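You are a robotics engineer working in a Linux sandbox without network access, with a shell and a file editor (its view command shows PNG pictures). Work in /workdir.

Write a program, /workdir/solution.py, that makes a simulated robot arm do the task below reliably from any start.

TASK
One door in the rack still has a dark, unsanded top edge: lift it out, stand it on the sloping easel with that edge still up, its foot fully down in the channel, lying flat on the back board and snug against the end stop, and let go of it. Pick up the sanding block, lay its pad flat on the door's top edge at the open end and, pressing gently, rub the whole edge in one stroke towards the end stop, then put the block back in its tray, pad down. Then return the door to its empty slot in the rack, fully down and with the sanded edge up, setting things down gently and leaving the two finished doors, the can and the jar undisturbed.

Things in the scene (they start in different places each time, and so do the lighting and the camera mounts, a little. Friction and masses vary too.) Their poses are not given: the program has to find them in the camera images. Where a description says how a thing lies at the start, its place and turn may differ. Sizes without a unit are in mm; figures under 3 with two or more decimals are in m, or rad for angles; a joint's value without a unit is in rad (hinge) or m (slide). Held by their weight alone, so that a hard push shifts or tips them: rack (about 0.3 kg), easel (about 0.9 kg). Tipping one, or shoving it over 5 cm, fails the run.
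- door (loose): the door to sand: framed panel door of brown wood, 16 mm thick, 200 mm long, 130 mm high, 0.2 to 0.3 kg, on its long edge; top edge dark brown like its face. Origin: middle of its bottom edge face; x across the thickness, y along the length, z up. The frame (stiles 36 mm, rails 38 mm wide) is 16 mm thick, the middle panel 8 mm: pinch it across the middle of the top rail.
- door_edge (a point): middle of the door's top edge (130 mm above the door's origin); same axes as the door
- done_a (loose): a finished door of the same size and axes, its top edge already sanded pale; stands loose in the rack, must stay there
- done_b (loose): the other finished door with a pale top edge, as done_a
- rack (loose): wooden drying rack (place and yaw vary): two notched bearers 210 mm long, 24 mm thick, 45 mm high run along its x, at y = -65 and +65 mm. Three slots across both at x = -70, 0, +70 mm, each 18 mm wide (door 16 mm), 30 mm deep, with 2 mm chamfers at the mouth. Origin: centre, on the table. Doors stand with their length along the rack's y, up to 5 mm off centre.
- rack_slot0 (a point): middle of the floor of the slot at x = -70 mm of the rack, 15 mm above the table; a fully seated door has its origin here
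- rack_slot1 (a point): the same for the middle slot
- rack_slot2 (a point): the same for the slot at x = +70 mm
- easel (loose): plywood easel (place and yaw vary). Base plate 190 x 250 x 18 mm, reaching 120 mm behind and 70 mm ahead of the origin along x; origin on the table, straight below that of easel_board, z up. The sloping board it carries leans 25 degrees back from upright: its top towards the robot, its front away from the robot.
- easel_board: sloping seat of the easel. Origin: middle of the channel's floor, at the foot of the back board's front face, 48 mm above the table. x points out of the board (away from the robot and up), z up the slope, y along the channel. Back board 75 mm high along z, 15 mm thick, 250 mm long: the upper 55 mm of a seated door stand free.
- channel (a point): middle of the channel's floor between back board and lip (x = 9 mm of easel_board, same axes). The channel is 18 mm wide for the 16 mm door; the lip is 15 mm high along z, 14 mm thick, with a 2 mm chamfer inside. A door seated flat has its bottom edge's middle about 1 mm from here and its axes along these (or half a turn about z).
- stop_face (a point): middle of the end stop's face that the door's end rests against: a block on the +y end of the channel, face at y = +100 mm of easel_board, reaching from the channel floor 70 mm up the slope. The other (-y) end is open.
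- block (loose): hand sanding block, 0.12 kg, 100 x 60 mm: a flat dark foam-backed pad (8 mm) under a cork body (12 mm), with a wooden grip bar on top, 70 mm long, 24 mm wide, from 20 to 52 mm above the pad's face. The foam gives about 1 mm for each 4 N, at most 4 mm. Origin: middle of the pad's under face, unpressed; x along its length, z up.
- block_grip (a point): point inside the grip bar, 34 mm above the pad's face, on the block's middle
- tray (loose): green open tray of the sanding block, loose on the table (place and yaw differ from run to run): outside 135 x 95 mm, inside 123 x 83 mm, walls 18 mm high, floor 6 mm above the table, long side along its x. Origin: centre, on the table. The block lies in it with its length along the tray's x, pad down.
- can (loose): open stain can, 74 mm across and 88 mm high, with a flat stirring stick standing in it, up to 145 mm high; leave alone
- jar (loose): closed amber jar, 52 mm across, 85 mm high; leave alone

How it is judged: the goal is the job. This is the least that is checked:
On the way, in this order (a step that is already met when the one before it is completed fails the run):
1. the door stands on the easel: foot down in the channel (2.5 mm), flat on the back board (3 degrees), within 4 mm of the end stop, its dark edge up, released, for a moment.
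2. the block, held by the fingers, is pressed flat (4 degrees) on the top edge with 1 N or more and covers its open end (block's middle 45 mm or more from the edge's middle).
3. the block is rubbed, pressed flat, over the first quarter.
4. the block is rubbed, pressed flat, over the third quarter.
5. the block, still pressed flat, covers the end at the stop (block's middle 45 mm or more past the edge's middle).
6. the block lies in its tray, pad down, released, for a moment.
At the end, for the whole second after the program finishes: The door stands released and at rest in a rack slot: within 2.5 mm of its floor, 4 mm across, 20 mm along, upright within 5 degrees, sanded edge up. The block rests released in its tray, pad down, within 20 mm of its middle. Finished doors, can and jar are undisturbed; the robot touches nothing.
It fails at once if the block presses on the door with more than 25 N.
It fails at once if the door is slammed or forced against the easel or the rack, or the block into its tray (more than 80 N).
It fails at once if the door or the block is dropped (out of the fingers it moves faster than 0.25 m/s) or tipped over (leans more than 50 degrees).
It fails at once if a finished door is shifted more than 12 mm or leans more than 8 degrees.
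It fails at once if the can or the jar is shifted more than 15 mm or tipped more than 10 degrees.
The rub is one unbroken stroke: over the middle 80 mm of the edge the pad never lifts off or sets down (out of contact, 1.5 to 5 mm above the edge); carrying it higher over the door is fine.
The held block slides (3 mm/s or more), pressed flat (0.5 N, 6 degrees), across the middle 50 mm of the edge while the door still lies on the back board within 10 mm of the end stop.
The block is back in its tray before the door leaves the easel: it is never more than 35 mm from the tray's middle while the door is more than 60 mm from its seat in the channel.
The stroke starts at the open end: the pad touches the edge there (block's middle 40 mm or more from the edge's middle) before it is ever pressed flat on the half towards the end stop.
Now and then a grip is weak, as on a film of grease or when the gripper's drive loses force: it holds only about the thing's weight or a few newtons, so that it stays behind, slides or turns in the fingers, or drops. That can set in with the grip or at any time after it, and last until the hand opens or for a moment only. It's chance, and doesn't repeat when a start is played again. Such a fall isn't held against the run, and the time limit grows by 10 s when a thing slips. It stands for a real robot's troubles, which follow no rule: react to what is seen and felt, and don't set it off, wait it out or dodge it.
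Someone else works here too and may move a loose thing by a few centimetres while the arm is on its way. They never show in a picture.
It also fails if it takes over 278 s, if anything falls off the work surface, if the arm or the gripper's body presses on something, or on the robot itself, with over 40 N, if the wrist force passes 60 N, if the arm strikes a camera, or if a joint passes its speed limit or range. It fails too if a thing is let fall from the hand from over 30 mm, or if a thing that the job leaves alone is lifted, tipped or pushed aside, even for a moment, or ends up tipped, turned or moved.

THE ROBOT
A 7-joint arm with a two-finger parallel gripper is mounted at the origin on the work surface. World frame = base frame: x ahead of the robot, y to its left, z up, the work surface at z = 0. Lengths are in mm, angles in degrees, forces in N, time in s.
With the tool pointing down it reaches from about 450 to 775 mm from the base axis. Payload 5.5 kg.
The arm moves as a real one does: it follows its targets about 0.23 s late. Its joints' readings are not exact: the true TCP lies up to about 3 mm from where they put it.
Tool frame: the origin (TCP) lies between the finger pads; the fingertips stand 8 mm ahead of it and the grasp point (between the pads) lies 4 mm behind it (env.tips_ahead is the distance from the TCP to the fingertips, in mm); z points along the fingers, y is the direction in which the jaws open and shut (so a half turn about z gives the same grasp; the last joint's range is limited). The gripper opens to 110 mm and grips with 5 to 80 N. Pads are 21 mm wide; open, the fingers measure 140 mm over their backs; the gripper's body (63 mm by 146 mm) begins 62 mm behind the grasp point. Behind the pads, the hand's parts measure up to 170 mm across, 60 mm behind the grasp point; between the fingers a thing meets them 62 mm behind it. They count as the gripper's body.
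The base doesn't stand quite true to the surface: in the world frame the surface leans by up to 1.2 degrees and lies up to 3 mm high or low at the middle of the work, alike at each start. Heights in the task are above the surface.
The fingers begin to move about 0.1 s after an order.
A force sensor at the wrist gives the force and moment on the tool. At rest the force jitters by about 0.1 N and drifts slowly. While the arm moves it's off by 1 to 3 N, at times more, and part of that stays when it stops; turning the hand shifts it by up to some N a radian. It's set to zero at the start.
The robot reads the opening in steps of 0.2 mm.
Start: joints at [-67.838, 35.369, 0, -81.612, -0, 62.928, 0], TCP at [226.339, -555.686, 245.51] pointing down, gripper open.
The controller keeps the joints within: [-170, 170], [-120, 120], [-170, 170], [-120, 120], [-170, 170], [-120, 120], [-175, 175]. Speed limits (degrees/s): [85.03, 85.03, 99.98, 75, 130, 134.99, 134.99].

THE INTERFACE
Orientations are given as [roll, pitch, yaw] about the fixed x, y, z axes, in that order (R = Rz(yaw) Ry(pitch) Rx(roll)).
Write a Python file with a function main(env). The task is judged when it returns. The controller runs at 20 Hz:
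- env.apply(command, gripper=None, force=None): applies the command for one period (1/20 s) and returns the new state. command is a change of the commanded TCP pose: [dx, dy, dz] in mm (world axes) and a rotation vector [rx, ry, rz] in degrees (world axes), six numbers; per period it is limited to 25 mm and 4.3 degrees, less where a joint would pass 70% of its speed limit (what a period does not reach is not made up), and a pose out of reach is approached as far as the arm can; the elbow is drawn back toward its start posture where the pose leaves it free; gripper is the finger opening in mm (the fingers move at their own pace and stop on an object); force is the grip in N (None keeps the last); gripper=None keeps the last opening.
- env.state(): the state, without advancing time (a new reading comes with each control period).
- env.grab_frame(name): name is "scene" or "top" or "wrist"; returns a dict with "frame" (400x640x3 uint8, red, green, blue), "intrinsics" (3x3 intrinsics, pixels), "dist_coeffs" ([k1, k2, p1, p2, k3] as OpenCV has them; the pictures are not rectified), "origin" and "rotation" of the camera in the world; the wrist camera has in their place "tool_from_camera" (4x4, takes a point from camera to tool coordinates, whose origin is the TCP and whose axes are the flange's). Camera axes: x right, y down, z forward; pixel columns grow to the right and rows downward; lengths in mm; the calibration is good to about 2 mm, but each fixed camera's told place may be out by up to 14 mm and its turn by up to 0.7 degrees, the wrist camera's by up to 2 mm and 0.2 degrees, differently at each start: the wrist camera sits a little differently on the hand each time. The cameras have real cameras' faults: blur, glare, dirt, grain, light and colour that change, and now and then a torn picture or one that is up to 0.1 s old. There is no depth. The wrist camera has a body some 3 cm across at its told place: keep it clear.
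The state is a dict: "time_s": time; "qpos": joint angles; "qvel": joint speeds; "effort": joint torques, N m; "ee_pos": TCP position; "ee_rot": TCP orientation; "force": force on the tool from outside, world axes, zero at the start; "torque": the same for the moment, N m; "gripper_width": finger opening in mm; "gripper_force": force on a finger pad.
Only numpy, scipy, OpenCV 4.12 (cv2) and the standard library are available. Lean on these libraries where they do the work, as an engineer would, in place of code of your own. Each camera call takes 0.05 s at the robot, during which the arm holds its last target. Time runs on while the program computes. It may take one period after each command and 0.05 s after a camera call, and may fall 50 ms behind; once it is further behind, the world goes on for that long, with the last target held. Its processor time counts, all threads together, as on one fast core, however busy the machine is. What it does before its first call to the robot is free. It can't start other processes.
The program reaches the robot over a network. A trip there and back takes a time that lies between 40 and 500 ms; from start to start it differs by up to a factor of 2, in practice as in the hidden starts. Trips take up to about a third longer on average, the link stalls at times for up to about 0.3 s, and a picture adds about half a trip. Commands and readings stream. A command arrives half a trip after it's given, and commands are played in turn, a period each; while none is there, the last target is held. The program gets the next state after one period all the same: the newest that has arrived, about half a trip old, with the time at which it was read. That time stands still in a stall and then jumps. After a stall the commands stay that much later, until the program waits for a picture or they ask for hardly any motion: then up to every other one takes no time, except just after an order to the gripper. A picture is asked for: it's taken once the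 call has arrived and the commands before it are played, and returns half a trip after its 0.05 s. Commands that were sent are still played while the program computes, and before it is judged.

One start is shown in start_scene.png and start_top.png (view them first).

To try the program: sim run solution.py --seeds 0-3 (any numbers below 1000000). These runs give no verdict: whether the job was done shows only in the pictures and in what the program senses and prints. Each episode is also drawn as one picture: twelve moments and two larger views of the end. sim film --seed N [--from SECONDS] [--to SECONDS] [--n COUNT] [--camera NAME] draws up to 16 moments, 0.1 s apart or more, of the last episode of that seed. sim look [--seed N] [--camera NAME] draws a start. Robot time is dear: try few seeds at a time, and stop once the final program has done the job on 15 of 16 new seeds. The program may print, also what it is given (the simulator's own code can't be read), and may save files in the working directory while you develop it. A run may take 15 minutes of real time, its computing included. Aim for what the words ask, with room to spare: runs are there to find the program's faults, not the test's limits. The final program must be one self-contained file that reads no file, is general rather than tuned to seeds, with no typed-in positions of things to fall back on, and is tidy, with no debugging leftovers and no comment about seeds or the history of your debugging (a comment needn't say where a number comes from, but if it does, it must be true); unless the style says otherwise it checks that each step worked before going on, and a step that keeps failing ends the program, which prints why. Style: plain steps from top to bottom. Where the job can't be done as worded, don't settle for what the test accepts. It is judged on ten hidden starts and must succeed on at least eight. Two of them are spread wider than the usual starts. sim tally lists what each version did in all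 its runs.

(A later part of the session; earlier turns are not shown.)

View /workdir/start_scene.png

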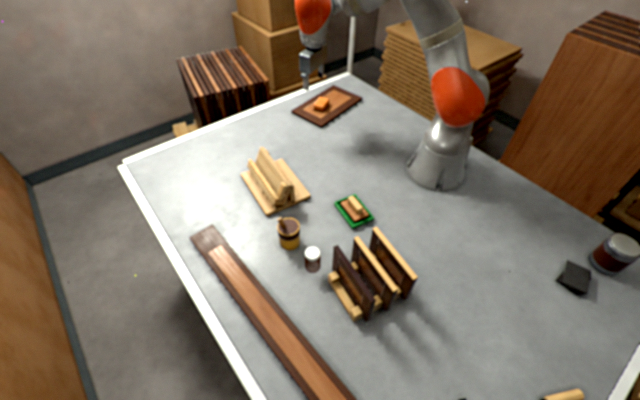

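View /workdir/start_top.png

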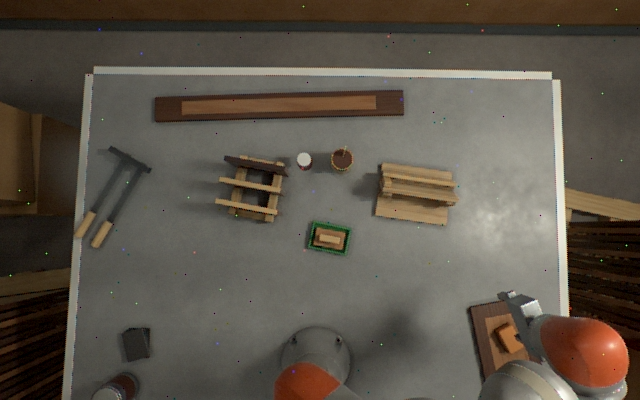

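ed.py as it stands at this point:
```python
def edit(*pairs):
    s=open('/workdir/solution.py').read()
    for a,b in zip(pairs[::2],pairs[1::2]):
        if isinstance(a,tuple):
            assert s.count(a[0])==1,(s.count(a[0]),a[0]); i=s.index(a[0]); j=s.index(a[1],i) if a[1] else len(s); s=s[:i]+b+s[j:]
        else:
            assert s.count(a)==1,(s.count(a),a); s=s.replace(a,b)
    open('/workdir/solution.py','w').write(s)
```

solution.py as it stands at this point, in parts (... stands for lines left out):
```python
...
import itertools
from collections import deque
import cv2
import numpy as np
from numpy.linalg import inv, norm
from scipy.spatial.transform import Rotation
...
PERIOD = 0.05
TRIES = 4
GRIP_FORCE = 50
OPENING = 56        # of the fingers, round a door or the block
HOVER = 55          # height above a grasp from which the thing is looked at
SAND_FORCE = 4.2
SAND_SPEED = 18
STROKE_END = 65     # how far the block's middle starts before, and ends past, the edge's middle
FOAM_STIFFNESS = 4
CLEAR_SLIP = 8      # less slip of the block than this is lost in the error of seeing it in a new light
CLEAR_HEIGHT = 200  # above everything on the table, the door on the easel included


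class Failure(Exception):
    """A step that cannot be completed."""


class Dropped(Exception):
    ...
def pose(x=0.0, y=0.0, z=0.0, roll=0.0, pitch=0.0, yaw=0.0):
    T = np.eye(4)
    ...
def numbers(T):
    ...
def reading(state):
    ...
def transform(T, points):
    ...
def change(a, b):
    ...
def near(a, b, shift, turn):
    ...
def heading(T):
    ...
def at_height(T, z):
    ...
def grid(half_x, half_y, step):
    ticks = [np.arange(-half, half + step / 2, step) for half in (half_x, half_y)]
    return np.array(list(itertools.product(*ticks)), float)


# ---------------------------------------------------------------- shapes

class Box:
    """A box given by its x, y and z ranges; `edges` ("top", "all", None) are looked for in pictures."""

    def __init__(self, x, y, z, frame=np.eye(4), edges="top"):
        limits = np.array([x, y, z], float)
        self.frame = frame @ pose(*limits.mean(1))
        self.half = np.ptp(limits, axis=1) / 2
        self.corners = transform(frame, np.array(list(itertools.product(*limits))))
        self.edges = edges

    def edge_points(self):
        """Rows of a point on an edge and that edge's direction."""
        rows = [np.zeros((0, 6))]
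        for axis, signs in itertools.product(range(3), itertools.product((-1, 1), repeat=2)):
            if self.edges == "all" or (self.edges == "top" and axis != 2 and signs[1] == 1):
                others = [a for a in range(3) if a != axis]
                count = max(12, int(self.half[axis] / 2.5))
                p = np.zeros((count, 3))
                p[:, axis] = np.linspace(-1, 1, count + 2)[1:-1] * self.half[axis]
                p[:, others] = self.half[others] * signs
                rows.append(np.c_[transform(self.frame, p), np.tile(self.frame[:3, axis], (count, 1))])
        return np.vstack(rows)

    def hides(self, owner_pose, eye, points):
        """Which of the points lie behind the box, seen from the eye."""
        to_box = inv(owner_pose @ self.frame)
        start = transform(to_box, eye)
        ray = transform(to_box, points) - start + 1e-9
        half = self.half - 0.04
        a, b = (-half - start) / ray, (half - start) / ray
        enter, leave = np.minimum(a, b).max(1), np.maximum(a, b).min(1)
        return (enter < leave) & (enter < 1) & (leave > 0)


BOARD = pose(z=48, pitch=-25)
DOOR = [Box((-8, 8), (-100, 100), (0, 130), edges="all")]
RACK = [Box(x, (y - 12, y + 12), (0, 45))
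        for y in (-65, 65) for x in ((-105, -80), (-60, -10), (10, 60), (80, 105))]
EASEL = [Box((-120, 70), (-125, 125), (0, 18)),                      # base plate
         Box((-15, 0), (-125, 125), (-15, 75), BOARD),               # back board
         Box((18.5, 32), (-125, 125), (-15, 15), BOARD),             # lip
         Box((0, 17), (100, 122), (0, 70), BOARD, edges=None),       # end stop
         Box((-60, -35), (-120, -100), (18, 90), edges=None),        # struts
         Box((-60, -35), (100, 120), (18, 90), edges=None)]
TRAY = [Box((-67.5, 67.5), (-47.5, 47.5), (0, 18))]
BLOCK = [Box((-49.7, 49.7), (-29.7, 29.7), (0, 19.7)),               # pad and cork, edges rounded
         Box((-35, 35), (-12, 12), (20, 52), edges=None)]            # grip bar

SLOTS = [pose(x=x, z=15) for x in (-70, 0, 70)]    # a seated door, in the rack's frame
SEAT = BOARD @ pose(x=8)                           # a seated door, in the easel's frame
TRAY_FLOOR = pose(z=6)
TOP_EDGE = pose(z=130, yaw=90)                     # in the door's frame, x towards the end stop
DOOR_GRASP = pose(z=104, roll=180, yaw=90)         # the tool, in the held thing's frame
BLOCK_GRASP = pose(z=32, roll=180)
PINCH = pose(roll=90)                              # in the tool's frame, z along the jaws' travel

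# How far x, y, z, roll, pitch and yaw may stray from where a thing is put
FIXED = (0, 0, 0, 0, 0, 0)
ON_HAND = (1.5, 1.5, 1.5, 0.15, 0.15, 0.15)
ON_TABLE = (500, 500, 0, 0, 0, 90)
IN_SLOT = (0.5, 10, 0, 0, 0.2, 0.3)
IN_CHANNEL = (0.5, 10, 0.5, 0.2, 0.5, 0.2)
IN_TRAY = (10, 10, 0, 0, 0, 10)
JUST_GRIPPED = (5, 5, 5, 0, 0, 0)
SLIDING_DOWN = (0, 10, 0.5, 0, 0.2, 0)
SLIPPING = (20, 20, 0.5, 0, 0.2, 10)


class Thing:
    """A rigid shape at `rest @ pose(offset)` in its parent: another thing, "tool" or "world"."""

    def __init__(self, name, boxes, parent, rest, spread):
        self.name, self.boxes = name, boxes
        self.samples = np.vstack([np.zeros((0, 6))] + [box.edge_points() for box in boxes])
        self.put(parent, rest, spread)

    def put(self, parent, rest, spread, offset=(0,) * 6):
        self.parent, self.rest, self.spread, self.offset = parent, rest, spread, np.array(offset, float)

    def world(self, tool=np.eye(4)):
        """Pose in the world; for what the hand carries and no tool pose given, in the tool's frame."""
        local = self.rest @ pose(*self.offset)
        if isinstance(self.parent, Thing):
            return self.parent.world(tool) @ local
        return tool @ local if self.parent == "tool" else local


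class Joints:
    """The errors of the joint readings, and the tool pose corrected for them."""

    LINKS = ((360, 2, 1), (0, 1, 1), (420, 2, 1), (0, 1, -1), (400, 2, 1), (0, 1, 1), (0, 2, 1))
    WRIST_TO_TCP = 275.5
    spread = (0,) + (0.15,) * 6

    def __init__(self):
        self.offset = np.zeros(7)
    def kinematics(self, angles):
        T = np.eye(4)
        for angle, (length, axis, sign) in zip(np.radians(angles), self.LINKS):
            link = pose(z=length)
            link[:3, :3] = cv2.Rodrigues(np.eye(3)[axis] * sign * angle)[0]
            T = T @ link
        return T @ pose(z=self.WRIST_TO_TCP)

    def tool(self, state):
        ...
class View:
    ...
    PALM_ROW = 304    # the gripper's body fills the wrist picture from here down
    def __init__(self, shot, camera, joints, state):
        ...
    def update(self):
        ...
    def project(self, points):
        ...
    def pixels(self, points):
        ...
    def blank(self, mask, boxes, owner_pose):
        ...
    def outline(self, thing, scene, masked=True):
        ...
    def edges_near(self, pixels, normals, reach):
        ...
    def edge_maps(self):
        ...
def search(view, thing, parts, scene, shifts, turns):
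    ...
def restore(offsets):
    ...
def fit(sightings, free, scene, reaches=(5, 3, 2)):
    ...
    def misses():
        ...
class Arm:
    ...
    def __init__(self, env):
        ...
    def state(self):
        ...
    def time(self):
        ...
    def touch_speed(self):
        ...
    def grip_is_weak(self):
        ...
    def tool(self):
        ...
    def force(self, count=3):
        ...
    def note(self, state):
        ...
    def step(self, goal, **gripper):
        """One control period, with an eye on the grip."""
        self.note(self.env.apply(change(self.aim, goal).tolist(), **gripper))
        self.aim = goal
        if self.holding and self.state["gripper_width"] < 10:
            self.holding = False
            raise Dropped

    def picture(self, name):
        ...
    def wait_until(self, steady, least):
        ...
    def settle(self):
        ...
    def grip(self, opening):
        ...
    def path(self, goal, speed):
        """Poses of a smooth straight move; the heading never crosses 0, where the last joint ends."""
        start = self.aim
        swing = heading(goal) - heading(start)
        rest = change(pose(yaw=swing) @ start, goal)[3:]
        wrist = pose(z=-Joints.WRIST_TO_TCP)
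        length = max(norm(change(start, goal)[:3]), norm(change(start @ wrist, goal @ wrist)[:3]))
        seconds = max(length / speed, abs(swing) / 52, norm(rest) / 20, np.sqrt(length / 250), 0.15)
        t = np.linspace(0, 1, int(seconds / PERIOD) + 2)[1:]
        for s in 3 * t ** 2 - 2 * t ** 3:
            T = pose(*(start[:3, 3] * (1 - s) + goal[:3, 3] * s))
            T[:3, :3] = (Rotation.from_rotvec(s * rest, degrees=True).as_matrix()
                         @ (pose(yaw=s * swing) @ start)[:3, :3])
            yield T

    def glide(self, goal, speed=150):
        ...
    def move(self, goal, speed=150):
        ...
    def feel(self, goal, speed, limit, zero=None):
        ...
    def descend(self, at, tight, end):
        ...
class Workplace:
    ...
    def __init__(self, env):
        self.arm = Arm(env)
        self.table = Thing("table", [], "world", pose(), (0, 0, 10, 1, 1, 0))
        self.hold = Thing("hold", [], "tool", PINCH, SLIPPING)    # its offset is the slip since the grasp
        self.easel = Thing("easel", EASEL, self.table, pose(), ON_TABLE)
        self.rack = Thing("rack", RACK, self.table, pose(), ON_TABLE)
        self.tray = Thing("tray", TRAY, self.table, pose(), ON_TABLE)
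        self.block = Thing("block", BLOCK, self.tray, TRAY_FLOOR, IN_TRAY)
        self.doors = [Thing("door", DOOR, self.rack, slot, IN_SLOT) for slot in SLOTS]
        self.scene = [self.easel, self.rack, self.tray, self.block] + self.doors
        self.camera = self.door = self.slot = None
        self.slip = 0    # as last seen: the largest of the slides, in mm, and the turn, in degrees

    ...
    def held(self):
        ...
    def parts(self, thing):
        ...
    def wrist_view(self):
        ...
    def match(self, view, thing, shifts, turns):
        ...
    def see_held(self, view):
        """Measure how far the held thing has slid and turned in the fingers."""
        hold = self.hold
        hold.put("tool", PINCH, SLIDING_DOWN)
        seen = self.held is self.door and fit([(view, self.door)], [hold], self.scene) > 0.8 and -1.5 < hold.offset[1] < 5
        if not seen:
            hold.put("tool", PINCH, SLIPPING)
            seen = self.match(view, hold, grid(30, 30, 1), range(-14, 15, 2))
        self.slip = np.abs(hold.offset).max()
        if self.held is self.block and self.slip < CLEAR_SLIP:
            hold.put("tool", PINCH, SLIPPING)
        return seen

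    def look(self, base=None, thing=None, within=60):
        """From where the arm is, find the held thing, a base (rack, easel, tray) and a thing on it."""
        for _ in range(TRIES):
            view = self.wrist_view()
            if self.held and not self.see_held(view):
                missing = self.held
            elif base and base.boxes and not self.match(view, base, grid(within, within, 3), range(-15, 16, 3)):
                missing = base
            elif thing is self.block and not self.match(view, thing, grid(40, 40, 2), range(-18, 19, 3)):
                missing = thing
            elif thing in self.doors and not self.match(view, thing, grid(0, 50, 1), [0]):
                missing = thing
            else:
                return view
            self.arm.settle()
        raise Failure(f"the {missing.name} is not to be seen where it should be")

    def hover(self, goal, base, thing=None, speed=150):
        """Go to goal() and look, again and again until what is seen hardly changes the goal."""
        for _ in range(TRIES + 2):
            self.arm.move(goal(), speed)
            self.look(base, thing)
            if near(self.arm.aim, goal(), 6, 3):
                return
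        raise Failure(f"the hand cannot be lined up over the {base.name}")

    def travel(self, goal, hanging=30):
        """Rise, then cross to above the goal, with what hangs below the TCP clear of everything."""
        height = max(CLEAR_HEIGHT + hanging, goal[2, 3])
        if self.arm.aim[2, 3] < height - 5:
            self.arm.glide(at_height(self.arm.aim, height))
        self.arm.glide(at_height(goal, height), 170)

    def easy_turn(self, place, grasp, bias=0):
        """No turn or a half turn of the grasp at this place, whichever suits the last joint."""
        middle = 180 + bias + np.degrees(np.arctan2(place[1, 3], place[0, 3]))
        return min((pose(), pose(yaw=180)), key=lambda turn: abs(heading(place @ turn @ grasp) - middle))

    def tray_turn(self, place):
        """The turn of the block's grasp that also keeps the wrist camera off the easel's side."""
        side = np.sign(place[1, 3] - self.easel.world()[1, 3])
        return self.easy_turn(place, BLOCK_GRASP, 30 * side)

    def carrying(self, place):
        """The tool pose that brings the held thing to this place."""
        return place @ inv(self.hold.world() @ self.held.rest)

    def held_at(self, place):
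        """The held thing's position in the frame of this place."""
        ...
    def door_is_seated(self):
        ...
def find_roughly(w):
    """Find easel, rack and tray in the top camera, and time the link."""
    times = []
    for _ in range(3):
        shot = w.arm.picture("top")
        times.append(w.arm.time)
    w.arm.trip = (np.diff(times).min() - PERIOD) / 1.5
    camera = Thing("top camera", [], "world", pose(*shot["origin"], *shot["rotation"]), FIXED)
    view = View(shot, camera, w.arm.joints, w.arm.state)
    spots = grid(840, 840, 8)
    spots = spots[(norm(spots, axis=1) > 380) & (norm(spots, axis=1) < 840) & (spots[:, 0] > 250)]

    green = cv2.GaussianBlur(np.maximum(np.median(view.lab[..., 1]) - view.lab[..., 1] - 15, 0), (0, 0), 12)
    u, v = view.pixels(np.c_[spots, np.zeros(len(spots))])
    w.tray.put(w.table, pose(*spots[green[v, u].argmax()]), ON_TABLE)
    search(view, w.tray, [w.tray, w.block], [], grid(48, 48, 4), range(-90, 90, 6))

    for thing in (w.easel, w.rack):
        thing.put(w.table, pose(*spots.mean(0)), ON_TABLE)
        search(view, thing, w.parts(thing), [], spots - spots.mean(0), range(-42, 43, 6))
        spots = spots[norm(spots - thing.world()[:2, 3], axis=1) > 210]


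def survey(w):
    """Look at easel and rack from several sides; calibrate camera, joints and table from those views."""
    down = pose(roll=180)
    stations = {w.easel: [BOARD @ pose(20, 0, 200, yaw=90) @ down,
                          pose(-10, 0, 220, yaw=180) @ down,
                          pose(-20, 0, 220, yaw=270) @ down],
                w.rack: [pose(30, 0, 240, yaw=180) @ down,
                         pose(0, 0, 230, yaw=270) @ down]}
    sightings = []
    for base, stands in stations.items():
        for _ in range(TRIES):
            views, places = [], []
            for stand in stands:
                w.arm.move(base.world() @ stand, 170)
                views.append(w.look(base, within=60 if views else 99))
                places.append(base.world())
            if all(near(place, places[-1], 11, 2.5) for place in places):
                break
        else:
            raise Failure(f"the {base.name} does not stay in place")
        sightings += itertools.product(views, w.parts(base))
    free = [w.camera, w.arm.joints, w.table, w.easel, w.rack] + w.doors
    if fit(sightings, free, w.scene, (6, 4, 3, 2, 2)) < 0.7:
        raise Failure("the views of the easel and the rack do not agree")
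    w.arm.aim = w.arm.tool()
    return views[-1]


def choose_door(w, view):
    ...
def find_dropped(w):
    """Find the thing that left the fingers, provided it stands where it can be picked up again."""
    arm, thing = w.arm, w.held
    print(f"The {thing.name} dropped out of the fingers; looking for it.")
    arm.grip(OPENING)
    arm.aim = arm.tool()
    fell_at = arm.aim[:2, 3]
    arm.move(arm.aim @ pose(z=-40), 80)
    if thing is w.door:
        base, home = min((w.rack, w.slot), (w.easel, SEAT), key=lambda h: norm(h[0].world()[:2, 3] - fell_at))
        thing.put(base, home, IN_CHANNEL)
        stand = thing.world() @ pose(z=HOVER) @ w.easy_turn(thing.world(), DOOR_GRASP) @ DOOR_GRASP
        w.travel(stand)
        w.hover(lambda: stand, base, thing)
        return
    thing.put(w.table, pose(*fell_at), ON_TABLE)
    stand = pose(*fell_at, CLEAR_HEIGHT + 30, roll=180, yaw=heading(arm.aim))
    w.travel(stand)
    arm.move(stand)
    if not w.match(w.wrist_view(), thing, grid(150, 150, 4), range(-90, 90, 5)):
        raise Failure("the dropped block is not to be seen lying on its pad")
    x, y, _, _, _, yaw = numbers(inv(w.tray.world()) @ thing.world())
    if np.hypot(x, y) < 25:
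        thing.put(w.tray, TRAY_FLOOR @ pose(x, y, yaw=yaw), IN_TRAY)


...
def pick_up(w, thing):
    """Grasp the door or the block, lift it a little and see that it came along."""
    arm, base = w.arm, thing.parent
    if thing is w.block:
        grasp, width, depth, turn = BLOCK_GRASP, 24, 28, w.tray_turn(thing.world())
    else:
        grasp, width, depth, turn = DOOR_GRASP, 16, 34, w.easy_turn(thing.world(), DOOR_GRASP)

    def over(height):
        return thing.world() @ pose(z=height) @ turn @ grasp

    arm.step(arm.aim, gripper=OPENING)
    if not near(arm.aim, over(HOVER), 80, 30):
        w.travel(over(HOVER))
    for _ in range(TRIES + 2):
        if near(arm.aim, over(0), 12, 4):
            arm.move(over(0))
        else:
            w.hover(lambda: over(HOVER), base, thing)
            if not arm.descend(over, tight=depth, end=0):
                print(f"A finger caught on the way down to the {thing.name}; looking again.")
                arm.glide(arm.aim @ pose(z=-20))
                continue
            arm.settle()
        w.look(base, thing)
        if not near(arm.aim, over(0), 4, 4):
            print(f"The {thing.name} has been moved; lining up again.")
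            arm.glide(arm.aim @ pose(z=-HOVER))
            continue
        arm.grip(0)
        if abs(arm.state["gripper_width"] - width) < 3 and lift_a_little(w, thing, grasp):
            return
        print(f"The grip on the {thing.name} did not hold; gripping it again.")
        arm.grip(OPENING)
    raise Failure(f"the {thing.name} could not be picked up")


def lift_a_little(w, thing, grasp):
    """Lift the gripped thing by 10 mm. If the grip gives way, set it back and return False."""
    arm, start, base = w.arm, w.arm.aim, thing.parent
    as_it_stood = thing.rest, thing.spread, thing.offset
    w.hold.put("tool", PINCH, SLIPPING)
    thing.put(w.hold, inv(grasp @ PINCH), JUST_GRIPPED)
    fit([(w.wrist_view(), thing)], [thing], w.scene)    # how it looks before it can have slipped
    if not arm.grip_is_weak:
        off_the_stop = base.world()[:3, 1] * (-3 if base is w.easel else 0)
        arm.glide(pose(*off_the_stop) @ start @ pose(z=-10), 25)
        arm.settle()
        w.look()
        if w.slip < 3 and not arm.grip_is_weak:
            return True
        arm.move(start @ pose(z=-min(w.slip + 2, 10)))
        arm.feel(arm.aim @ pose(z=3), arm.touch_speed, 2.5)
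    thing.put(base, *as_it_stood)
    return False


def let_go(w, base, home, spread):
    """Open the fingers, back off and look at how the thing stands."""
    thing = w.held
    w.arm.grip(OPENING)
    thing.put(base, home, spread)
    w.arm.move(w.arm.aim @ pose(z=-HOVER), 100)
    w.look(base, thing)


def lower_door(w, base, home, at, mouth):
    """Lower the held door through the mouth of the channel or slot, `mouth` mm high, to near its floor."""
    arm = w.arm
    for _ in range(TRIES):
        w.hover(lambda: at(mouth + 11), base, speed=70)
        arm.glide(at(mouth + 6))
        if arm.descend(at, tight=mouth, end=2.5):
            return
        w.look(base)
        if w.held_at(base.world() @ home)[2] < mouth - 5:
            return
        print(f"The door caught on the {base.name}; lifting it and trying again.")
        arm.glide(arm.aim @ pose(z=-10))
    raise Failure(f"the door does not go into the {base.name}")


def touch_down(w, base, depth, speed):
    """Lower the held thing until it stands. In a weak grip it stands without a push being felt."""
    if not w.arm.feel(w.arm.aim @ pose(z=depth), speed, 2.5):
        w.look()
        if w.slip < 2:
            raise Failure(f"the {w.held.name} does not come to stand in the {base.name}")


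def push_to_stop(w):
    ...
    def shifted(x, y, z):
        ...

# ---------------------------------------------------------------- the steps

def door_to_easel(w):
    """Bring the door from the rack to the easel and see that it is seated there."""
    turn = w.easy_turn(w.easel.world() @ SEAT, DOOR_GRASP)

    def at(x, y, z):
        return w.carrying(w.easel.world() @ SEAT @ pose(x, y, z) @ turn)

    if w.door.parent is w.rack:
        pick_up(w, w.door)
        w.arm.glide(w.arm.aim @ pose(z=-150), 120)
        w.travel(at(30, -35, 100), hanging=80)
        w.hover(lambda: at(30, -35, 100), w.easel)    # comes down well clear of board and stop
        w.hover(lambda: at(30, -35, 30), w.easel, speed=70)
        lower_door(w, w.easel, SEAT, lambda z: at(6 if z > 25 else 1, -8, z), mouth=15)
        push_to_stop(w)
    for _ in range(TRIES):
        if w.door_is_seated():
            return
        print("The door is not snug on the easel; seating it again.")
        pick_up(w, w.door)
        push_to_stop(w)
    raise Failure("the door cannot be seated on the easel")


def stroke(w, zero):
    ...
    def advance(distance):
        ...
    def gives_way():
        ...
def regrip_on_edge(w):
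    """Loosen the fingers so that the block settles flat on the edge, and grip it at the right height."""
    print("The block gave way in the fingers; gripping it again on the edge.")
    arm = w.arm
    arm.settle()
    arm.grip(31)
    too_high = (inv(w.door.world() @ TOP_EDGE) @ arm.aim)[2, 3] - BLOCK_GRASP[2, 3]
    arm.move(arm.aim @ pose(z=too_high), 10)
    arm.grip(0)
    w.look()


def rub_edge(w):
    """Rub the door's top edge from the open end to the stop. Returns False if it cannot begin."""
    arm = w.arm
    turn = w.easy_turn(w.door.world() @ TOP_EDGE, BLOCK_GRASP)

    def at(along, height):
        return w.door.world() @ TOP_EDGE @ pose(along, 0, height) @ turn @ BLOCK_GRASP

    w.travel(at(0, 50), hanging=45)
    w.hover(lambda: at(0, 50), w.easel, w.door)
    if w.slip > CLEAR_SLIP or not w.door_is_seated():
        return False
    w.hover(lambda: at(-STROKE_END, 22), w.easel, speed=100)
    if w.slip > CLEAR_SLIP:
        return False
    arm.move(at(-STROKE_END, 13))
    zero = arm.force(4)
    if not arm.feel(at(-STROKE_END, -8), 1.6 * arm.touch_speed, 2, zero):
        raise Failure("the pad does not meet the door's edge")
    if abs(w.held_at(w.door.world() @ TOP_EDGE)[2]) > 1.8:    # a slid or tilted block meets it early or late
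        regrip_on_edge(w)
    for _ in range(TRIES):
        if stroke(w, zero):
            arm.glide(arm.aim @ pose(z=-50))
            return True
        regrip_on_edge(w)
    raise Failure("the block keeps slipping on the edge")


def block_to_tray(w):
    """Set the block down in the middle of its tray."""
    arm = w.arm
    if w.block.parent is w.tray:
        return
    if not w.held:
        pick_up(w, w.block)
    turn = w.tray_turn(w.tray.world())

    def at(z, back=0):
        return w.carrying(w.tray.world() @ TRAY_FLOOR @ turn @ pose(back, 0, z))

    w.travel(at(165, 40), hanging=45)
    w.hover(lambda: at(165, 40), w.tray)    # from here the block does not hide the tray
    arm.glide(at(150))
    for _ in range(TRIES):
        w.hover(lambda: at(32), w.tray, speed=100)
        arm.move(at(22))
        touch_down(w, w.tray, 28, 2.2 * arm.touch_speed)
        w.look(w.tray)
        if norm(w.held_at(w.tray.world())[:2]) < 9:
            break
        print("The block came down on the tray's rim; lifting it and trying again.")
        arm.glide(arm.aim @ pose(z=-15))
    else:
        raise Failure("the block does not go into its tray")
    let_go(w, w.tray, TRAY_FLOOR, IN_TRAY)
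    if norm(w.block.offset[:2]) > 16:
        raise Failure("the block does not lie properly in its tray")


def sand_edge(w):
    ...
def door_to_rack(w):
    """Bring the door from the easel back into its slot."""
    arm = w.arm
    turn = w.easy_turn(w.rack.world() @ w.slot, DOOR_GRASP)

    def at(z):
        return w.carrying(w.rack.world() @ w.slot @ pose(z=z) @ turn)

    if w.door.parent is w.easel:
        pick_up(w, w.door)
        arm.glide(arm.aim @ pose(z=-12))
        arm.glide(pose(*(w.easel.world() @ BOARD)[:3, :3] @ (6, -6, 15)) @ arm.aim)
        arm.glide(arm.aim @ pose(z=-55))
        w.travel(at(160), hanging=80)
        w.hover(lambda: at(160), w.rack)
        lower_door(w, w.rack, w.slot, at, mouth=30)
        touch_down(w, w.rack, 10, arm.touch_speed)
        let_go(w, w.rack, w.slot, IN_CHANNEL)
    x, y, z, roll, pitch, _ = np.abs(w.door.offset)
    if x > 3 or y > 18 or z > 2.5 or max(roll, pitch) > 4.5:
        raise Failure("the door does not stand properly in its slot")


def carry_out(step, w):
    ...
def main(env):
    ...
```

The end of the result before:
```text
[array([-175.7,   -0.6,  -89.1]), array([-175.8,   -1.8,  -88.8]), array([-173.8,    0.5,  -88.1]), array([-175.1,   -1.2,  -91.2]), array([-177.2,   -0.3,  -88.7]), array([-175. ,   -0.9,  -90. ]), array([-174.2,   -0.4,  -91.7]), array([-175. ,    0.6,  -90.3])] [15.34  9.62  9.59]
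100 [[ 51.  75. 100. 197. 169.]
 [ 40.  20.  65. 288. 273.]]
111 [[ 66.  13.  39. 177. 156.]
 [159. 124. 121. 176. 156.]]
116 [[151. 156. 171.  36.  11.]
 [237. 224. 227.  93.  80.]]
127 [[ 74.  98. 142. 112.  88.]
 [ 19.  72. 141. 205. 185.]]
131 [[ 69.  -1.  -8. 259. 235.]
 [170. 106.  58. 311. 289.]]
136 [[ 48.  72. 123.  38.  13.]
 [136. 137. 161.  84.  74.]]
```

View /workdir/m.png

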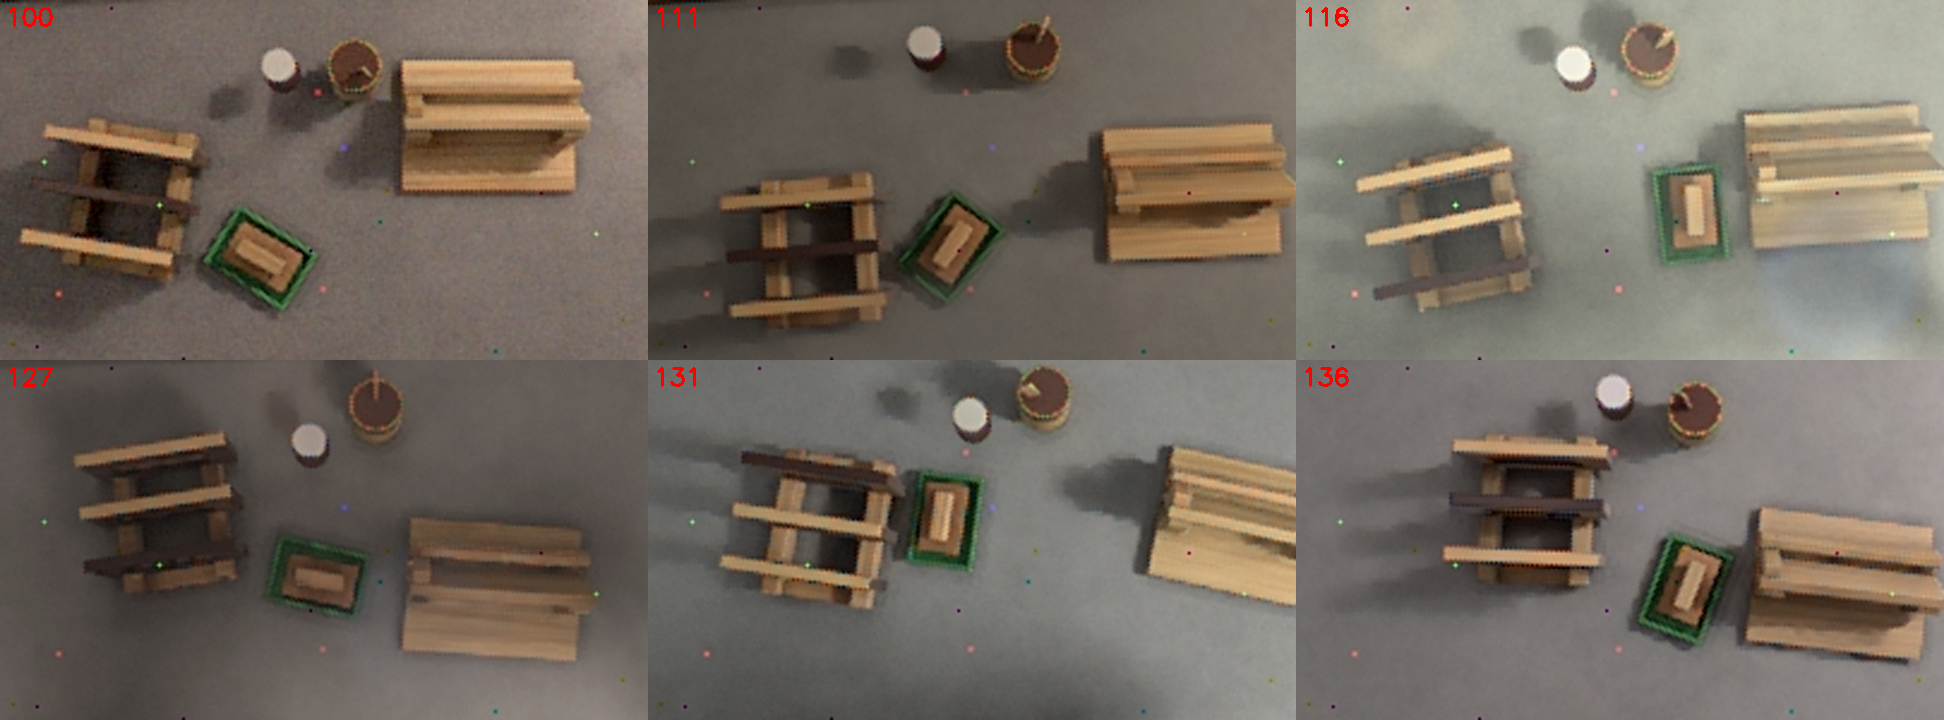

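```bash
cd /workdir; cp solution.py v3.py; python3 - <<'E'
from ed import edit
edit(
'STROKE_END = 65 ','STROKE_END = 62 ',
'CLEAR_HEIGHT = 200','WRIST = 275.5       # from the TCP back to the wrist\'s centre\nSHOULDER = 360      # height of the shoulder\nREACH = (415, 805)  # distances from shoulder to wrist that keep the elbow off its limit and bent\nCLEAR_HEIGHT = 200',
'def grid(','''def wrist(T):
    """The wrist's centre for this tool pose, seen from the shoulder."""
    return T[:3, 3] - WRIST * T[:3, 2] - (0, 0, SHOULDER)


def spare_reach(T):
    return min(norm(wrist(T)) - REACH[0], REACH[1] - norm(wrist(T)))


def within_reach(T):
    """The tool pose, shifted towards or away from the base if it is out of reach."""
    w = wrist(T)
    radius = np.sqrt(np.clip(norm(w), *REACH) ** 2 - w[2] ** 2)
    return pose(*(w[:2] * (radius / norm(w[:2]) - 1))) @ T


def grid(''',
'''    def hides(''','''    def distance(self, owner_pose, points):
        """From the box to the nearest of the points; negative if one lies inside."""
        out = np.abs(transform(inv(owner_pose @ self.frame), points)) - self.half
        return (norm(np.maximum(out, 0), axis=1) + np.minimum(out.max(1), 0)).min()

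    def hides(''',
'\nSLOTS = [','''HAND = [Box((-33, 33), (-76, 76), (-150, -64)),                      # gripper's body
        Box((-92, -56), (-25, 11), (-148, -112)),                    # wrist camera
        Box((-60, 60), (-60, 60), (-300, -150))]                     # last link

SLOTS = [''',
'LINKS = ((360, 2, 1)','LINKS = ((SHOULDER, 2, 1)',
'    WRIST_TO_TCP = 275.5\n','',
'self.WRIST_TO_TCP','WRIST',
'        wrist = pose(z=-Joints.WRIST_TO_TCP)\n','',
'norm(change(start @ wrist, goal @ wrist)[:3])','norm(wrist(goal) - wrist(start))',
'''eye on the grip."""
''','''eye on the grip."""
        goal = within_reach(goal)
''',
'self.camera = self.door = self.slot = None','self.camera = self.door = self.slot = None\n        self.grasp = None    # the tool in the frame of the thing last picked up',
'        self.slip = 0    #','        self.slip = 0        #',
('        hold.put("tool", PINCH, SLIDING_DOWN)','    def look('),'''        hold.put("tool", hold.rest, SLIDING_DOWN)
        seen = (self.held is self.door and fit([(view, self.door)], [hold], self.scene) > 0.8
                and -1.5 < hold.offset[1] < 5)
        if not seen:
            hold.put("tool", hold.rest, SLIPPING)
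            seen = self.match(view, hold, grid(30, 30, 1), range(-14, 15, 2))
        self.slip = np.abs(hold.offset).max()
        if self.held is self.block and self.slip < CLEAR_SLIP:
            hold.put("tool", hold.rest, SLIPPING)
        return seen

''',
'''            self.arm.move(goal(), speed)
            self.look(base, thing)
            if near(self.arm.aim, goal(), 6, 3):''','''            self.arm.move(within_reach(goal()), speed)
            self.look(base, thing)
            if near(self.arm.aim, within_reach(goal()), 6, 3):''',
('    def easy_turn','    def carrying'),'''    def ease(self, places, grasp):
        """How comfortably the arm holds a thing at these places: up to 25 for each of reach and room."""
        fixtures = [self.easel] + [door for door in self.doors if door is not self.held]
        points = np.vstack([transform(t.world(), t.samples[:, :3]) for t in fixtures])
        tools = [place @ grasp for place in places]
        reach = min(spare_reach(T) for T in tools)
        room = min(box.distance(T, points) for T in tools for box in HAND)
        twist = max(abs(heading(T) - 180 - np.degrees(np.arctan2(wrist(T)[1], wrist(T)[0]))) for T in tools)
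        return min(reach, 25) + min(room, 25) + 3 * min(reach, room - 5, 0) - 0.05 * twist - 5 * max(twist - 140, 0)

    def best_turn(self, *places):
        """No turn or a half turn of the thing, whichever is easier at these places."""
        return max(HALF_TURNS, key=lambda turn: self.ease(places, turn @ self.grasp))

    def plan_grasp(self, upright, stations):
        """Lean the upright grasp about the jaws' axis as far as the stations (lists of places) need it."""
        def leaning(angle):
            return pose(z=11 * abs(np.sin(np.radians(angle)))) @ upright @ pose(pitch=angle)

        def merit(angle):
            return sum(max(self.ease(places, turn @ leaning(angle)) for turn in HALF_TURNS)
                       for places in stations) - 0.8 * abs(angle)

        self.grasp = leaning(max(range(-20, 21, 4), key=merit))

    def raised(self, height):
        """The commanded pose, moved up along the axis of the thing last picked up."""
        return self.arm.aim @ inv(self.grasp) @ pose(z=height) @ self.grasp

    def stroke_places(self):
        return [self.door.world() @ TOP_EDGE @ pose(along) for along in (-STROKE_END, STROKE_END)]

''',
'PINCH = pose(','HALF_TURNS = (pose(), pose(yaw=180))\nPINCH = pose(',
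('    times = []','    camera = Thing("top'),'''    shots, times = [], []
    for _ in range(4):
        shots.append(w.arm.picture("top"))
        times.append(w.arm.time)
    w.arm.trip = (np.diff(times).min() - PERIOD) / 1.5
    shot = dict(shots[-1], frame=np.mean([s["frame"] for s in shots], axis=0).astype(np.uint8))
''',
('    green = cv2','def survey'),'''    u, v = view.pixels(np.c_[spots, np.full(len(spots), 30)])
    red, yellow = (cv2.GaussianBlur(view.lab[..., c] - np.median(view.lab[v, u, c]), (0, 0), 1.5) for c in (1, 2))
    green = cv2.GaussianBlur(np.maximum(-red - 15, 0), (0, 0), 12)[v, u]
    wood = cv2.blur(np.clip((yellow + red - 8) / 12, 0, 1), (51, 51))[v, u]

    w.tray.put(w.table, pose(*spots[green.argmax()]), ON_TABLE)
    search(view, w.tray, [w.tray, w.block], [], grid(48, 48, 4), range(-90, 90, 6))
    for thing, least_wood in ((w.easel, 0.85), (w.rack, 0.5)):    # the easel is the larger patch of wood
        likely = spots[wood >= least_wood * wood.max()]
        thing.put(w.table, pose(*likely.mean(0)), ON_TABLE)
        search(view, thing, w.parts(thing), [], likely - likely.mean(0), range(-42, 43, 6))
        wood = wood * (norm(spots - thing.world()[:2, 3], axis=1) > 230)


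''',
'w.arm.move(base.world() @ stand, 170)','w.arm.move(within_reach(base.world() @ stand), 170)',
'arm.move(arm.aim @ pose(z=-40), 80)','arm.move(within_reach(w.raised(40)), 80)',
'w.easy_turn(thing.world(), DOOR_GRASP) @ DOOR_GRASP','w.best_turn(thing.world()) @ w.grasp',
'stand = pose(*fell_at, CLEAR_HEIGHT + 30, roll=180, yaw=heading(arm.aim))','stand = within_reach(pose(*fell_at, CLEAR_HEIGHT + 30, roll=180, yaw=heading(arm.aim)))',
('    if thing is w.block:\n        grasp, width','    arm.step(arm.aim, gripper=OPENING)'),'''    if thing is w.block:
        upright, width, depth = BLOCK_GRASP, 24, 28
        w.plan_grasp(upright, [[thing.world()], w.stroke_places()])
    else:
        upright, width, depth = DOOR_GRASP, 16, 34
        w.plan_grasp(upright, [[w.rack.world() @ w.slot], [w.easel.world() @ SEAT]])
    turn = w.best_turn(thing.world())

    def over(height):
        return thing.world() @ pose(z=height) @ turn @ w.grasp

''',
'arm.glide(arm.aim @ pose(z=-20))','arm.glide(w.raised(20))',
('        if not near(arm.aim, over(0), 4, 4):','        print(f"The grip on'),'''        if not near(arm.aim, over(0), 10, 6):
            print(f"The {thing.name} has been moved; lining up again.")
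            arm.glide(w.raised(HOVER))
            continue
        if not near(arm.aim, over(0), 3.5, 2):
            arm.move(over(0))
        arm.grip(0)
        if abs(arm.state["gripper_width"] - width) < 3 and lift_a_little(w, thing, upright):
            return
''',
('def lift_a_little','    thing.put(base, *as_it'),'''def lift_a_little(w, thing, upright):
    """Lift the gripped thing by 10 mm. If the grip gives way, set it back and return False."""
    arm, base = w.arm, thing.parent
    as_it_stood = thing.rest, thing.spread, thing.offset
    w.hold.put("tool", inv(w.grasp) @ upright @ PINCH, SLIPPING)
    thing.put(w.hold, inv(upright @ PINCH), JUST_GRIPPED)
    fit([(w.wrist_view(), thing)], [thing], w.scene)    # how it looks before it can have slipped
    if not arm.grip_is_weak:
        off_the_stop = base.world()[:3, 1] * (-3 if base is w.easel else 0)
        arm.glide(pose(*off_the_stop) @ w.raised(10), 25)
        arm.settle()
        w.look()
        if w.slip < (3 if thing is w.door else 5) and not arm.grip_is_weak:
            return True
        arm.move(w.raised(min(w.slip - 8, 0)))
        arm.feel(w.raised(-3), arm.touch_speed, 2.5)
''',
'w.arm.move(w.arm.aim @ pose(z=-HOVER), 100)','w.arm.move(within_reach(w.raised(HOVER)), 100)',
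'arm.glide(arm.aim @ pose(z=-10))','arm.glide(w.raised(10))',
'w.arm.feel(w.arm.aim @ pose(z=depth)','w.arm.feel(w.raised(-depth)',
'''    turn = w.easy_turn(w.easel.world() @ SEAT, DOOR_GRASP)

    def at(x, y, z):''','''    def at(x, y, z):''',
'''        w.arm.glide(w.arm.aim @ pose(z=-150), 120)''','''        turn = w.best_turn(w.easel.world() @ SEAT)
        w.arm.glide(w.raised(150), 120)''',
'''    arm.settle()
    w.match(w.look(), w.easel, grid(6, 45, 3), [0])''','''    arm.settle()
    arm.aim = arm.tool()
    w.match(w.look(), w.easel, grid(6, 45, 3), [0])''',
' - BLOCK_GRASP[2, 3]',' - w.grasp[2, 3]',
'arm.move(arm.aim @ pose(z=too_high), 10)','arm.move(w.raised(-too_high), 10)',
('    turn = w.easy_turn(w.door.world() @ TOP_EDGE','    w.hover(lambda: at(0, 50)'),'''    turn = w.best_turn(*w.stroke_places())

    def at(along, height):
        """The pad is wider than the edge, so it can run outwards of the middle where reach is short."""
        for aside in range(4, 18):
            line = w.door.world() @ TOP_EDGE @ pose(y=-aside)
            if min(spare_reach(line @ pose(end) @ turn @ w.grasp) for end in (-STROKE_END, STROKE_END)) > 2:
                break
        return line @ pose(along, 0, height) @ turn @ w.grasp

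    w.travel(at(0, 50), hanging=45)
''',
'arm.glide(arm.aim @ pose(z=-50))','arm.glide(w.raised(50))',
'turn = w.tray_turn(w.tray.world())','turn = w.best_turn(w.tray.world() @ TRAY_FLOOR)',
'arm.glide(arm.aim @ pose(z=-15))','arm.glide(w.raised(15))',
'''    turn = w.easy_turn(w.rack.world() @ w.slot, DOOR_GRASP)
''','',
'''        arm.glide(arm.aim @ pose(z=-12))''','''        turn = w.best_turn(w.rack.world() @ w.slot)
        arm.glide(w.raised(12))''',
'arm.glide(arm.aim @ pose(z=-55))','arm.glide(w.raised(55))',
)
E
grep -n "arm.aim @ pose\|easy_turn" solution.py
cat > t10.py <<'E'
exec(open('t8.py').read().split("out=[]")[0])
R=pickle.load(open('d/lay.pkl','rb'))
for s in range(100,148):
    f['frame']=np.ascontiguousarray(cv2.imread(f'L/{s}.png')[...,::-1]); w=Workplace(Env()); t0=time.time(); find_roughly(w); t0=time.time()-t0
    e=[norm(t.world()[:2,3]-T[:2,3]) for t,T in zip((w.easel,w.rack,w.tray),R[s])] if s in R else [numbers(t.world())[[0,1,5]] for t in (w.easel,w.rack)]
    if s in R:
        for t,T in zip((w.easel,w.rack,w.tray),R[s]): t.put(w.table,T,ON_TABLE)
    w.door,w.slot=w.doors[0],SLOTS[0]
    st_=[[w.rack.world()@w.slot],[w.easel.world()@SEAT]]; w.plan_grasp(DOOR_GRASP,st_)
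    def desc(up,st_):
        o=f'lean {numbers(inv(up)@w.grasp)[4]:4.0f}'
        for pl in st_:
            T=pl[-1]@w.best_turn(*pl)@w.grasp; o+=f' h{heading(T):4.0f} r{spare_reach(T):4.0f}'
        return o
    a=desc(DOOR_GRASP,st_)
    w.door,w.slot=w.doors[1],SLOTS[1]; w.doors[1].put(w.easel,SEAT,IN_CHANNEL) if s!=131 else w.doors[2].put(w.easel,SEAT,IN_CHANNEL)
    if s==131: w.door=w.doors[2]
    st_=[[w.block.world()],w.stroke_places()]; t1=time.time();w.plan_grasp(BLOCK_GRASP,st_); t1=time.time()-t1
    print(s,np.round(e),f'{t0:.1f} {t1:.2f}',a,'| block',desc(BLOCK_GRASP,st_))
E
python3 t10.py
```

```text
[array([-175.7,   -0.6,  -89.1]), array([-175.8,   -1.8,  -88.8]), array([-173.8,    0.5,  -88.1]), array([-175.1,   -1.2,  -91.2]), array([-177.2,   -0.3,  -88.7]), array([-175. ,   -0.9,  -90. ]), array([-174.2,   -0.4,  -91.7]), array([-175. ,    0.6,  -90.3])] [15.34  9.62  9.59]
100 [4. 2. 1.] 0.6 0.04 lean    0 h 261 r 140 h  90 r 142 | block lean    0 h 238 r  48 h  90 r 104
101 [ 2.  2. 10.] 0.4 0.04 lean    0 h 272 r  87 h  84 r  98 | block lean    0 h 199 r  92 h  84 r  47
102 [4. 2. 2.] 0.3 0.04 lean    0 h 267 r  39 h  81 r  64 | block lean    4 h 192 r  69 h  83 r  30
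103 [4. 2. 2.] 0.3 0.04 lean    0 h 280 r  80 h  78 r 102 | block lean    0 h 250 r 184 h  78 r  74
104 [5. 1. 2.] 0.3 0.04 lean    0 h 261 r  99 h  82 r  66 | block lean    0 h 217 r 169 h  82 r  25
105 [1. 2. 2.] 0.3 0.04 lean    0 h 270 r  48 h  91 r  23 | block lean   20 h 138 r 131 h  99 r  33
106 [3. 3. 4.] 0.3 0.04 lean    0 h 271 r  92 h  88 r  81 | block lean    0 h 225 r  30 h  88 r  38
107 [3. 4. 3.] 0.3 0.04 lean    0 h 275 r  33 h  79 r 117 | block lean    0 h 269 r 187 h  79 r  81
108 [4. 1. 1.] 0.3 0.04 lean    0 h 265 r  87 h  80 r 116 | block lean    0 h 165 r  31 h  80 r  77
109 [2. 1. 4.] 0.3 0.04 lean    0 h 265 r 178 h  78 r 109 | block lean    0 h 135 r 191 h  78 r  78
110 [3. 3. 1.] 0.3 0.04 lean    0 h 270 r 121 h  95 r 117 | block lean    0 h 170 r  35 h  95 r  65
111 [5. 3. 1.] 0.3 0.04 lean    0 h 275 r  37 h  93 r 100 | block lean    0 h 144 r  53 h  93 r  50
112 [3. 5. 3.] 0.3 0.04 lean    0 h 258 r 189 h  95 r 127 | block lean    0 h 205 r  28 h  95 r  78
113 [1. 5. 3.] 0.3 0.04 lean    0 h 273 r  72 h  97 r 139 | block lean    0 h 205 r 147 h  97 r  84
114 [4. 1. 3.] 0.3 0.04 lean    0 h 274 r  36 h  77 r  44 | block lean   12 h 161 r 129 h  82 r  28
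115 [3. 5. 2.] 0.3 0.04 lean    0 h 279 r  86 h  99 r  42 | block lean   12 h 225 r 131 h 104 r  29
116 [6. 4. 3.] 0.3 0.04 lean    0 h 282 r  70 h  94 r 116 | block lean    0 h 188 r 104 h  94 r  67
117 [1. 2. 2.] 0.3 0.04 lean    0 h 267 r  76 h  85 r  56 | block lean    8 h 245 r 185 h  88 r  31
118 [2. 2. 2.] 0.3 0.04 lean    0 h 266 r 112 h  99 r 146 | block lean    0 h  86 r 129 h  99 r  87
119 [2. 3. 4.] 0.3 0.04 lean    0 h 262 r 166 h  77 r 141 | block lean    0 h  92 r 113 h  77 r 100
120 [2. 2. 1.] 0.3 0.04 lean    8 h 275 r  28 h  82 r 112 | block lean    0 h 195 r 187 h  79 r  56
121 [3. 3. 1.] 0.3 0.04 lean    0 h 273 r  44 h  93 r  25 | block lean   20 h 127 r  45 h 101 r  29
122 [4. 1. 2.] 0.3 0.04 lean    0 h 265 r 125 h  92 r 148 | block lean    0 h 108 r 172 h  92 r  94
123 [[ 488. -232.   -6.]
 [ 616.  184.   -6.]] 0.3 0.05 lean   16 h 264 r 189 h  91 r  27 | block lean   20 h 138 r 177 h  93 r  -9
124 [3. 2. 4.] 0.3 0.04 lean    0 h 276 r  77 h  94 r  99 | block lean    0 h 186 r 131 h  94 r  56
125 [4. 2. 2.] 0.3 0.04 lean    0 h 264 r 147 h  78 r 114 | block lean    0 h  93 r 195 h  78 r  74
126 [5. 2. 5.] 0.3 0.04 lean    0 h 282 r  91 h  95 r 133 | block lean    0 h 177 r  96 h  95 r  81
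127 [5. 3. 2.] 0.3 0.04 lean    8 h 279 r 173 h  90 r  26 | block lean  -16 h 258 r  80 h 273 r   1
128 [5. 3. 3.] 0.3 0.04 lean    0 h 269 r 123 h  77 r 100 | block lean    0 h 254 r 155 h  77 r  72
129 [4. 4. 4.] 0.3 0.04 lean    0 h 281 r  37 h  86 r 115 | block lean    0 h 264 r  83 h  86 r  66
130 [2. 1. 3.] 0.3 0.04 lean    0 h 267 r  77 h  84 r  24 | block lean   20 h 207 r 133 h  93 r  33
131 [4. 7. 5.] 0.3 0.04 lean    0 h 261 r 146 h  78 r 157 | block lean   20 h 173 r 119 h  87 r 159
132 [5. 6. 1.] 0.4 0.05 lean    0 h 281 r 121 h  83 r 118 | block lean    0 h  90 r 183 h  83 r  76
133 [4. 3. 1.] 0.4 0.04 lean    0 h 273 r  39 h  83 r  94 | block lean    4 h 230 r  22 h  85 r  57
134 [1. 3. 2.] 0.3 0.04 lean   12 h 277 r  26 h  84 r  66 | block lean   16 h  97 r 165 h  86 r  26
135 [3. 5. 3.] 0.3 0.04 lean    0 h 282 r  74 h  93 r  66 | block lean    4 h  91 r 142 h  95 r  27
136 [2. 2. 2.] 0.3 0.04 lean    0 h 268 r 135 h  84 r  50 | block lean  -12 h 160 r  27 h 269 r  35
137 [2. 2. 1.] 0.3 0.04 lean    0 h 274 r 158 h  84 r 142 | block lean    0 h 206 r 135 h  84 r  93
138 [5. 5. 4.] 0.3 0.04 lean    0 h 281 r 168 h  98 r 174 | block lean    0 h 134 r 111 h  98 r 118
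139 [5. 2. 2.] 0.3 0.04 lean    4 h 260 r 140 h  79 r  24 | block lean   20 h 201 r 150 h  86 r  19
140 [2. 6. 2.] 0.3 0.04 lean    0 h 264 r 183 h  80 r  71 | block lean    0 h 211 r 182 h  80 r  42
141 [4. 4. 2.] 0.3 0.04 lean    0 h 263 r  99 h  80 r  59 | block lean    4 h  93 r 110 h  81 r  23
142 [5. 3. 2.] 0.4 0.04 lean   12 h 282 r  46 h  87 r  25 | block lean   20 h 249 r 181 h  90 r  -0
143 [2. 5. 3.] 0.3 0.04 lean    0 h 275 r  43 h  89 r 143 | block lean    0 h 139 r  83 h  89 r  92
144 [4. 5. 1.] 0.3 0.04 lean    0 h 262 r 160 h  80 r 115 | block lean    0 h 131 r  25 h  80 r  78
145 [7. 2. 1.] 0.3 0.04 lean   12 h 264 r  35 h  88 r  83 | block lean   12 h 167 r 194 h  88 r  26
146 [5. 3. 8.] 0.4 0.05 lean    0 h 267 r 153 h  92 r  26 | block lean   16 h 211 r 103 h  99 r  29
147 [4. 5. 3.] 0.4 0.04 lean    0 h 272 r 136 h 100 r  59 | block lean    8 h 253 r 139 h 104 r  32
```

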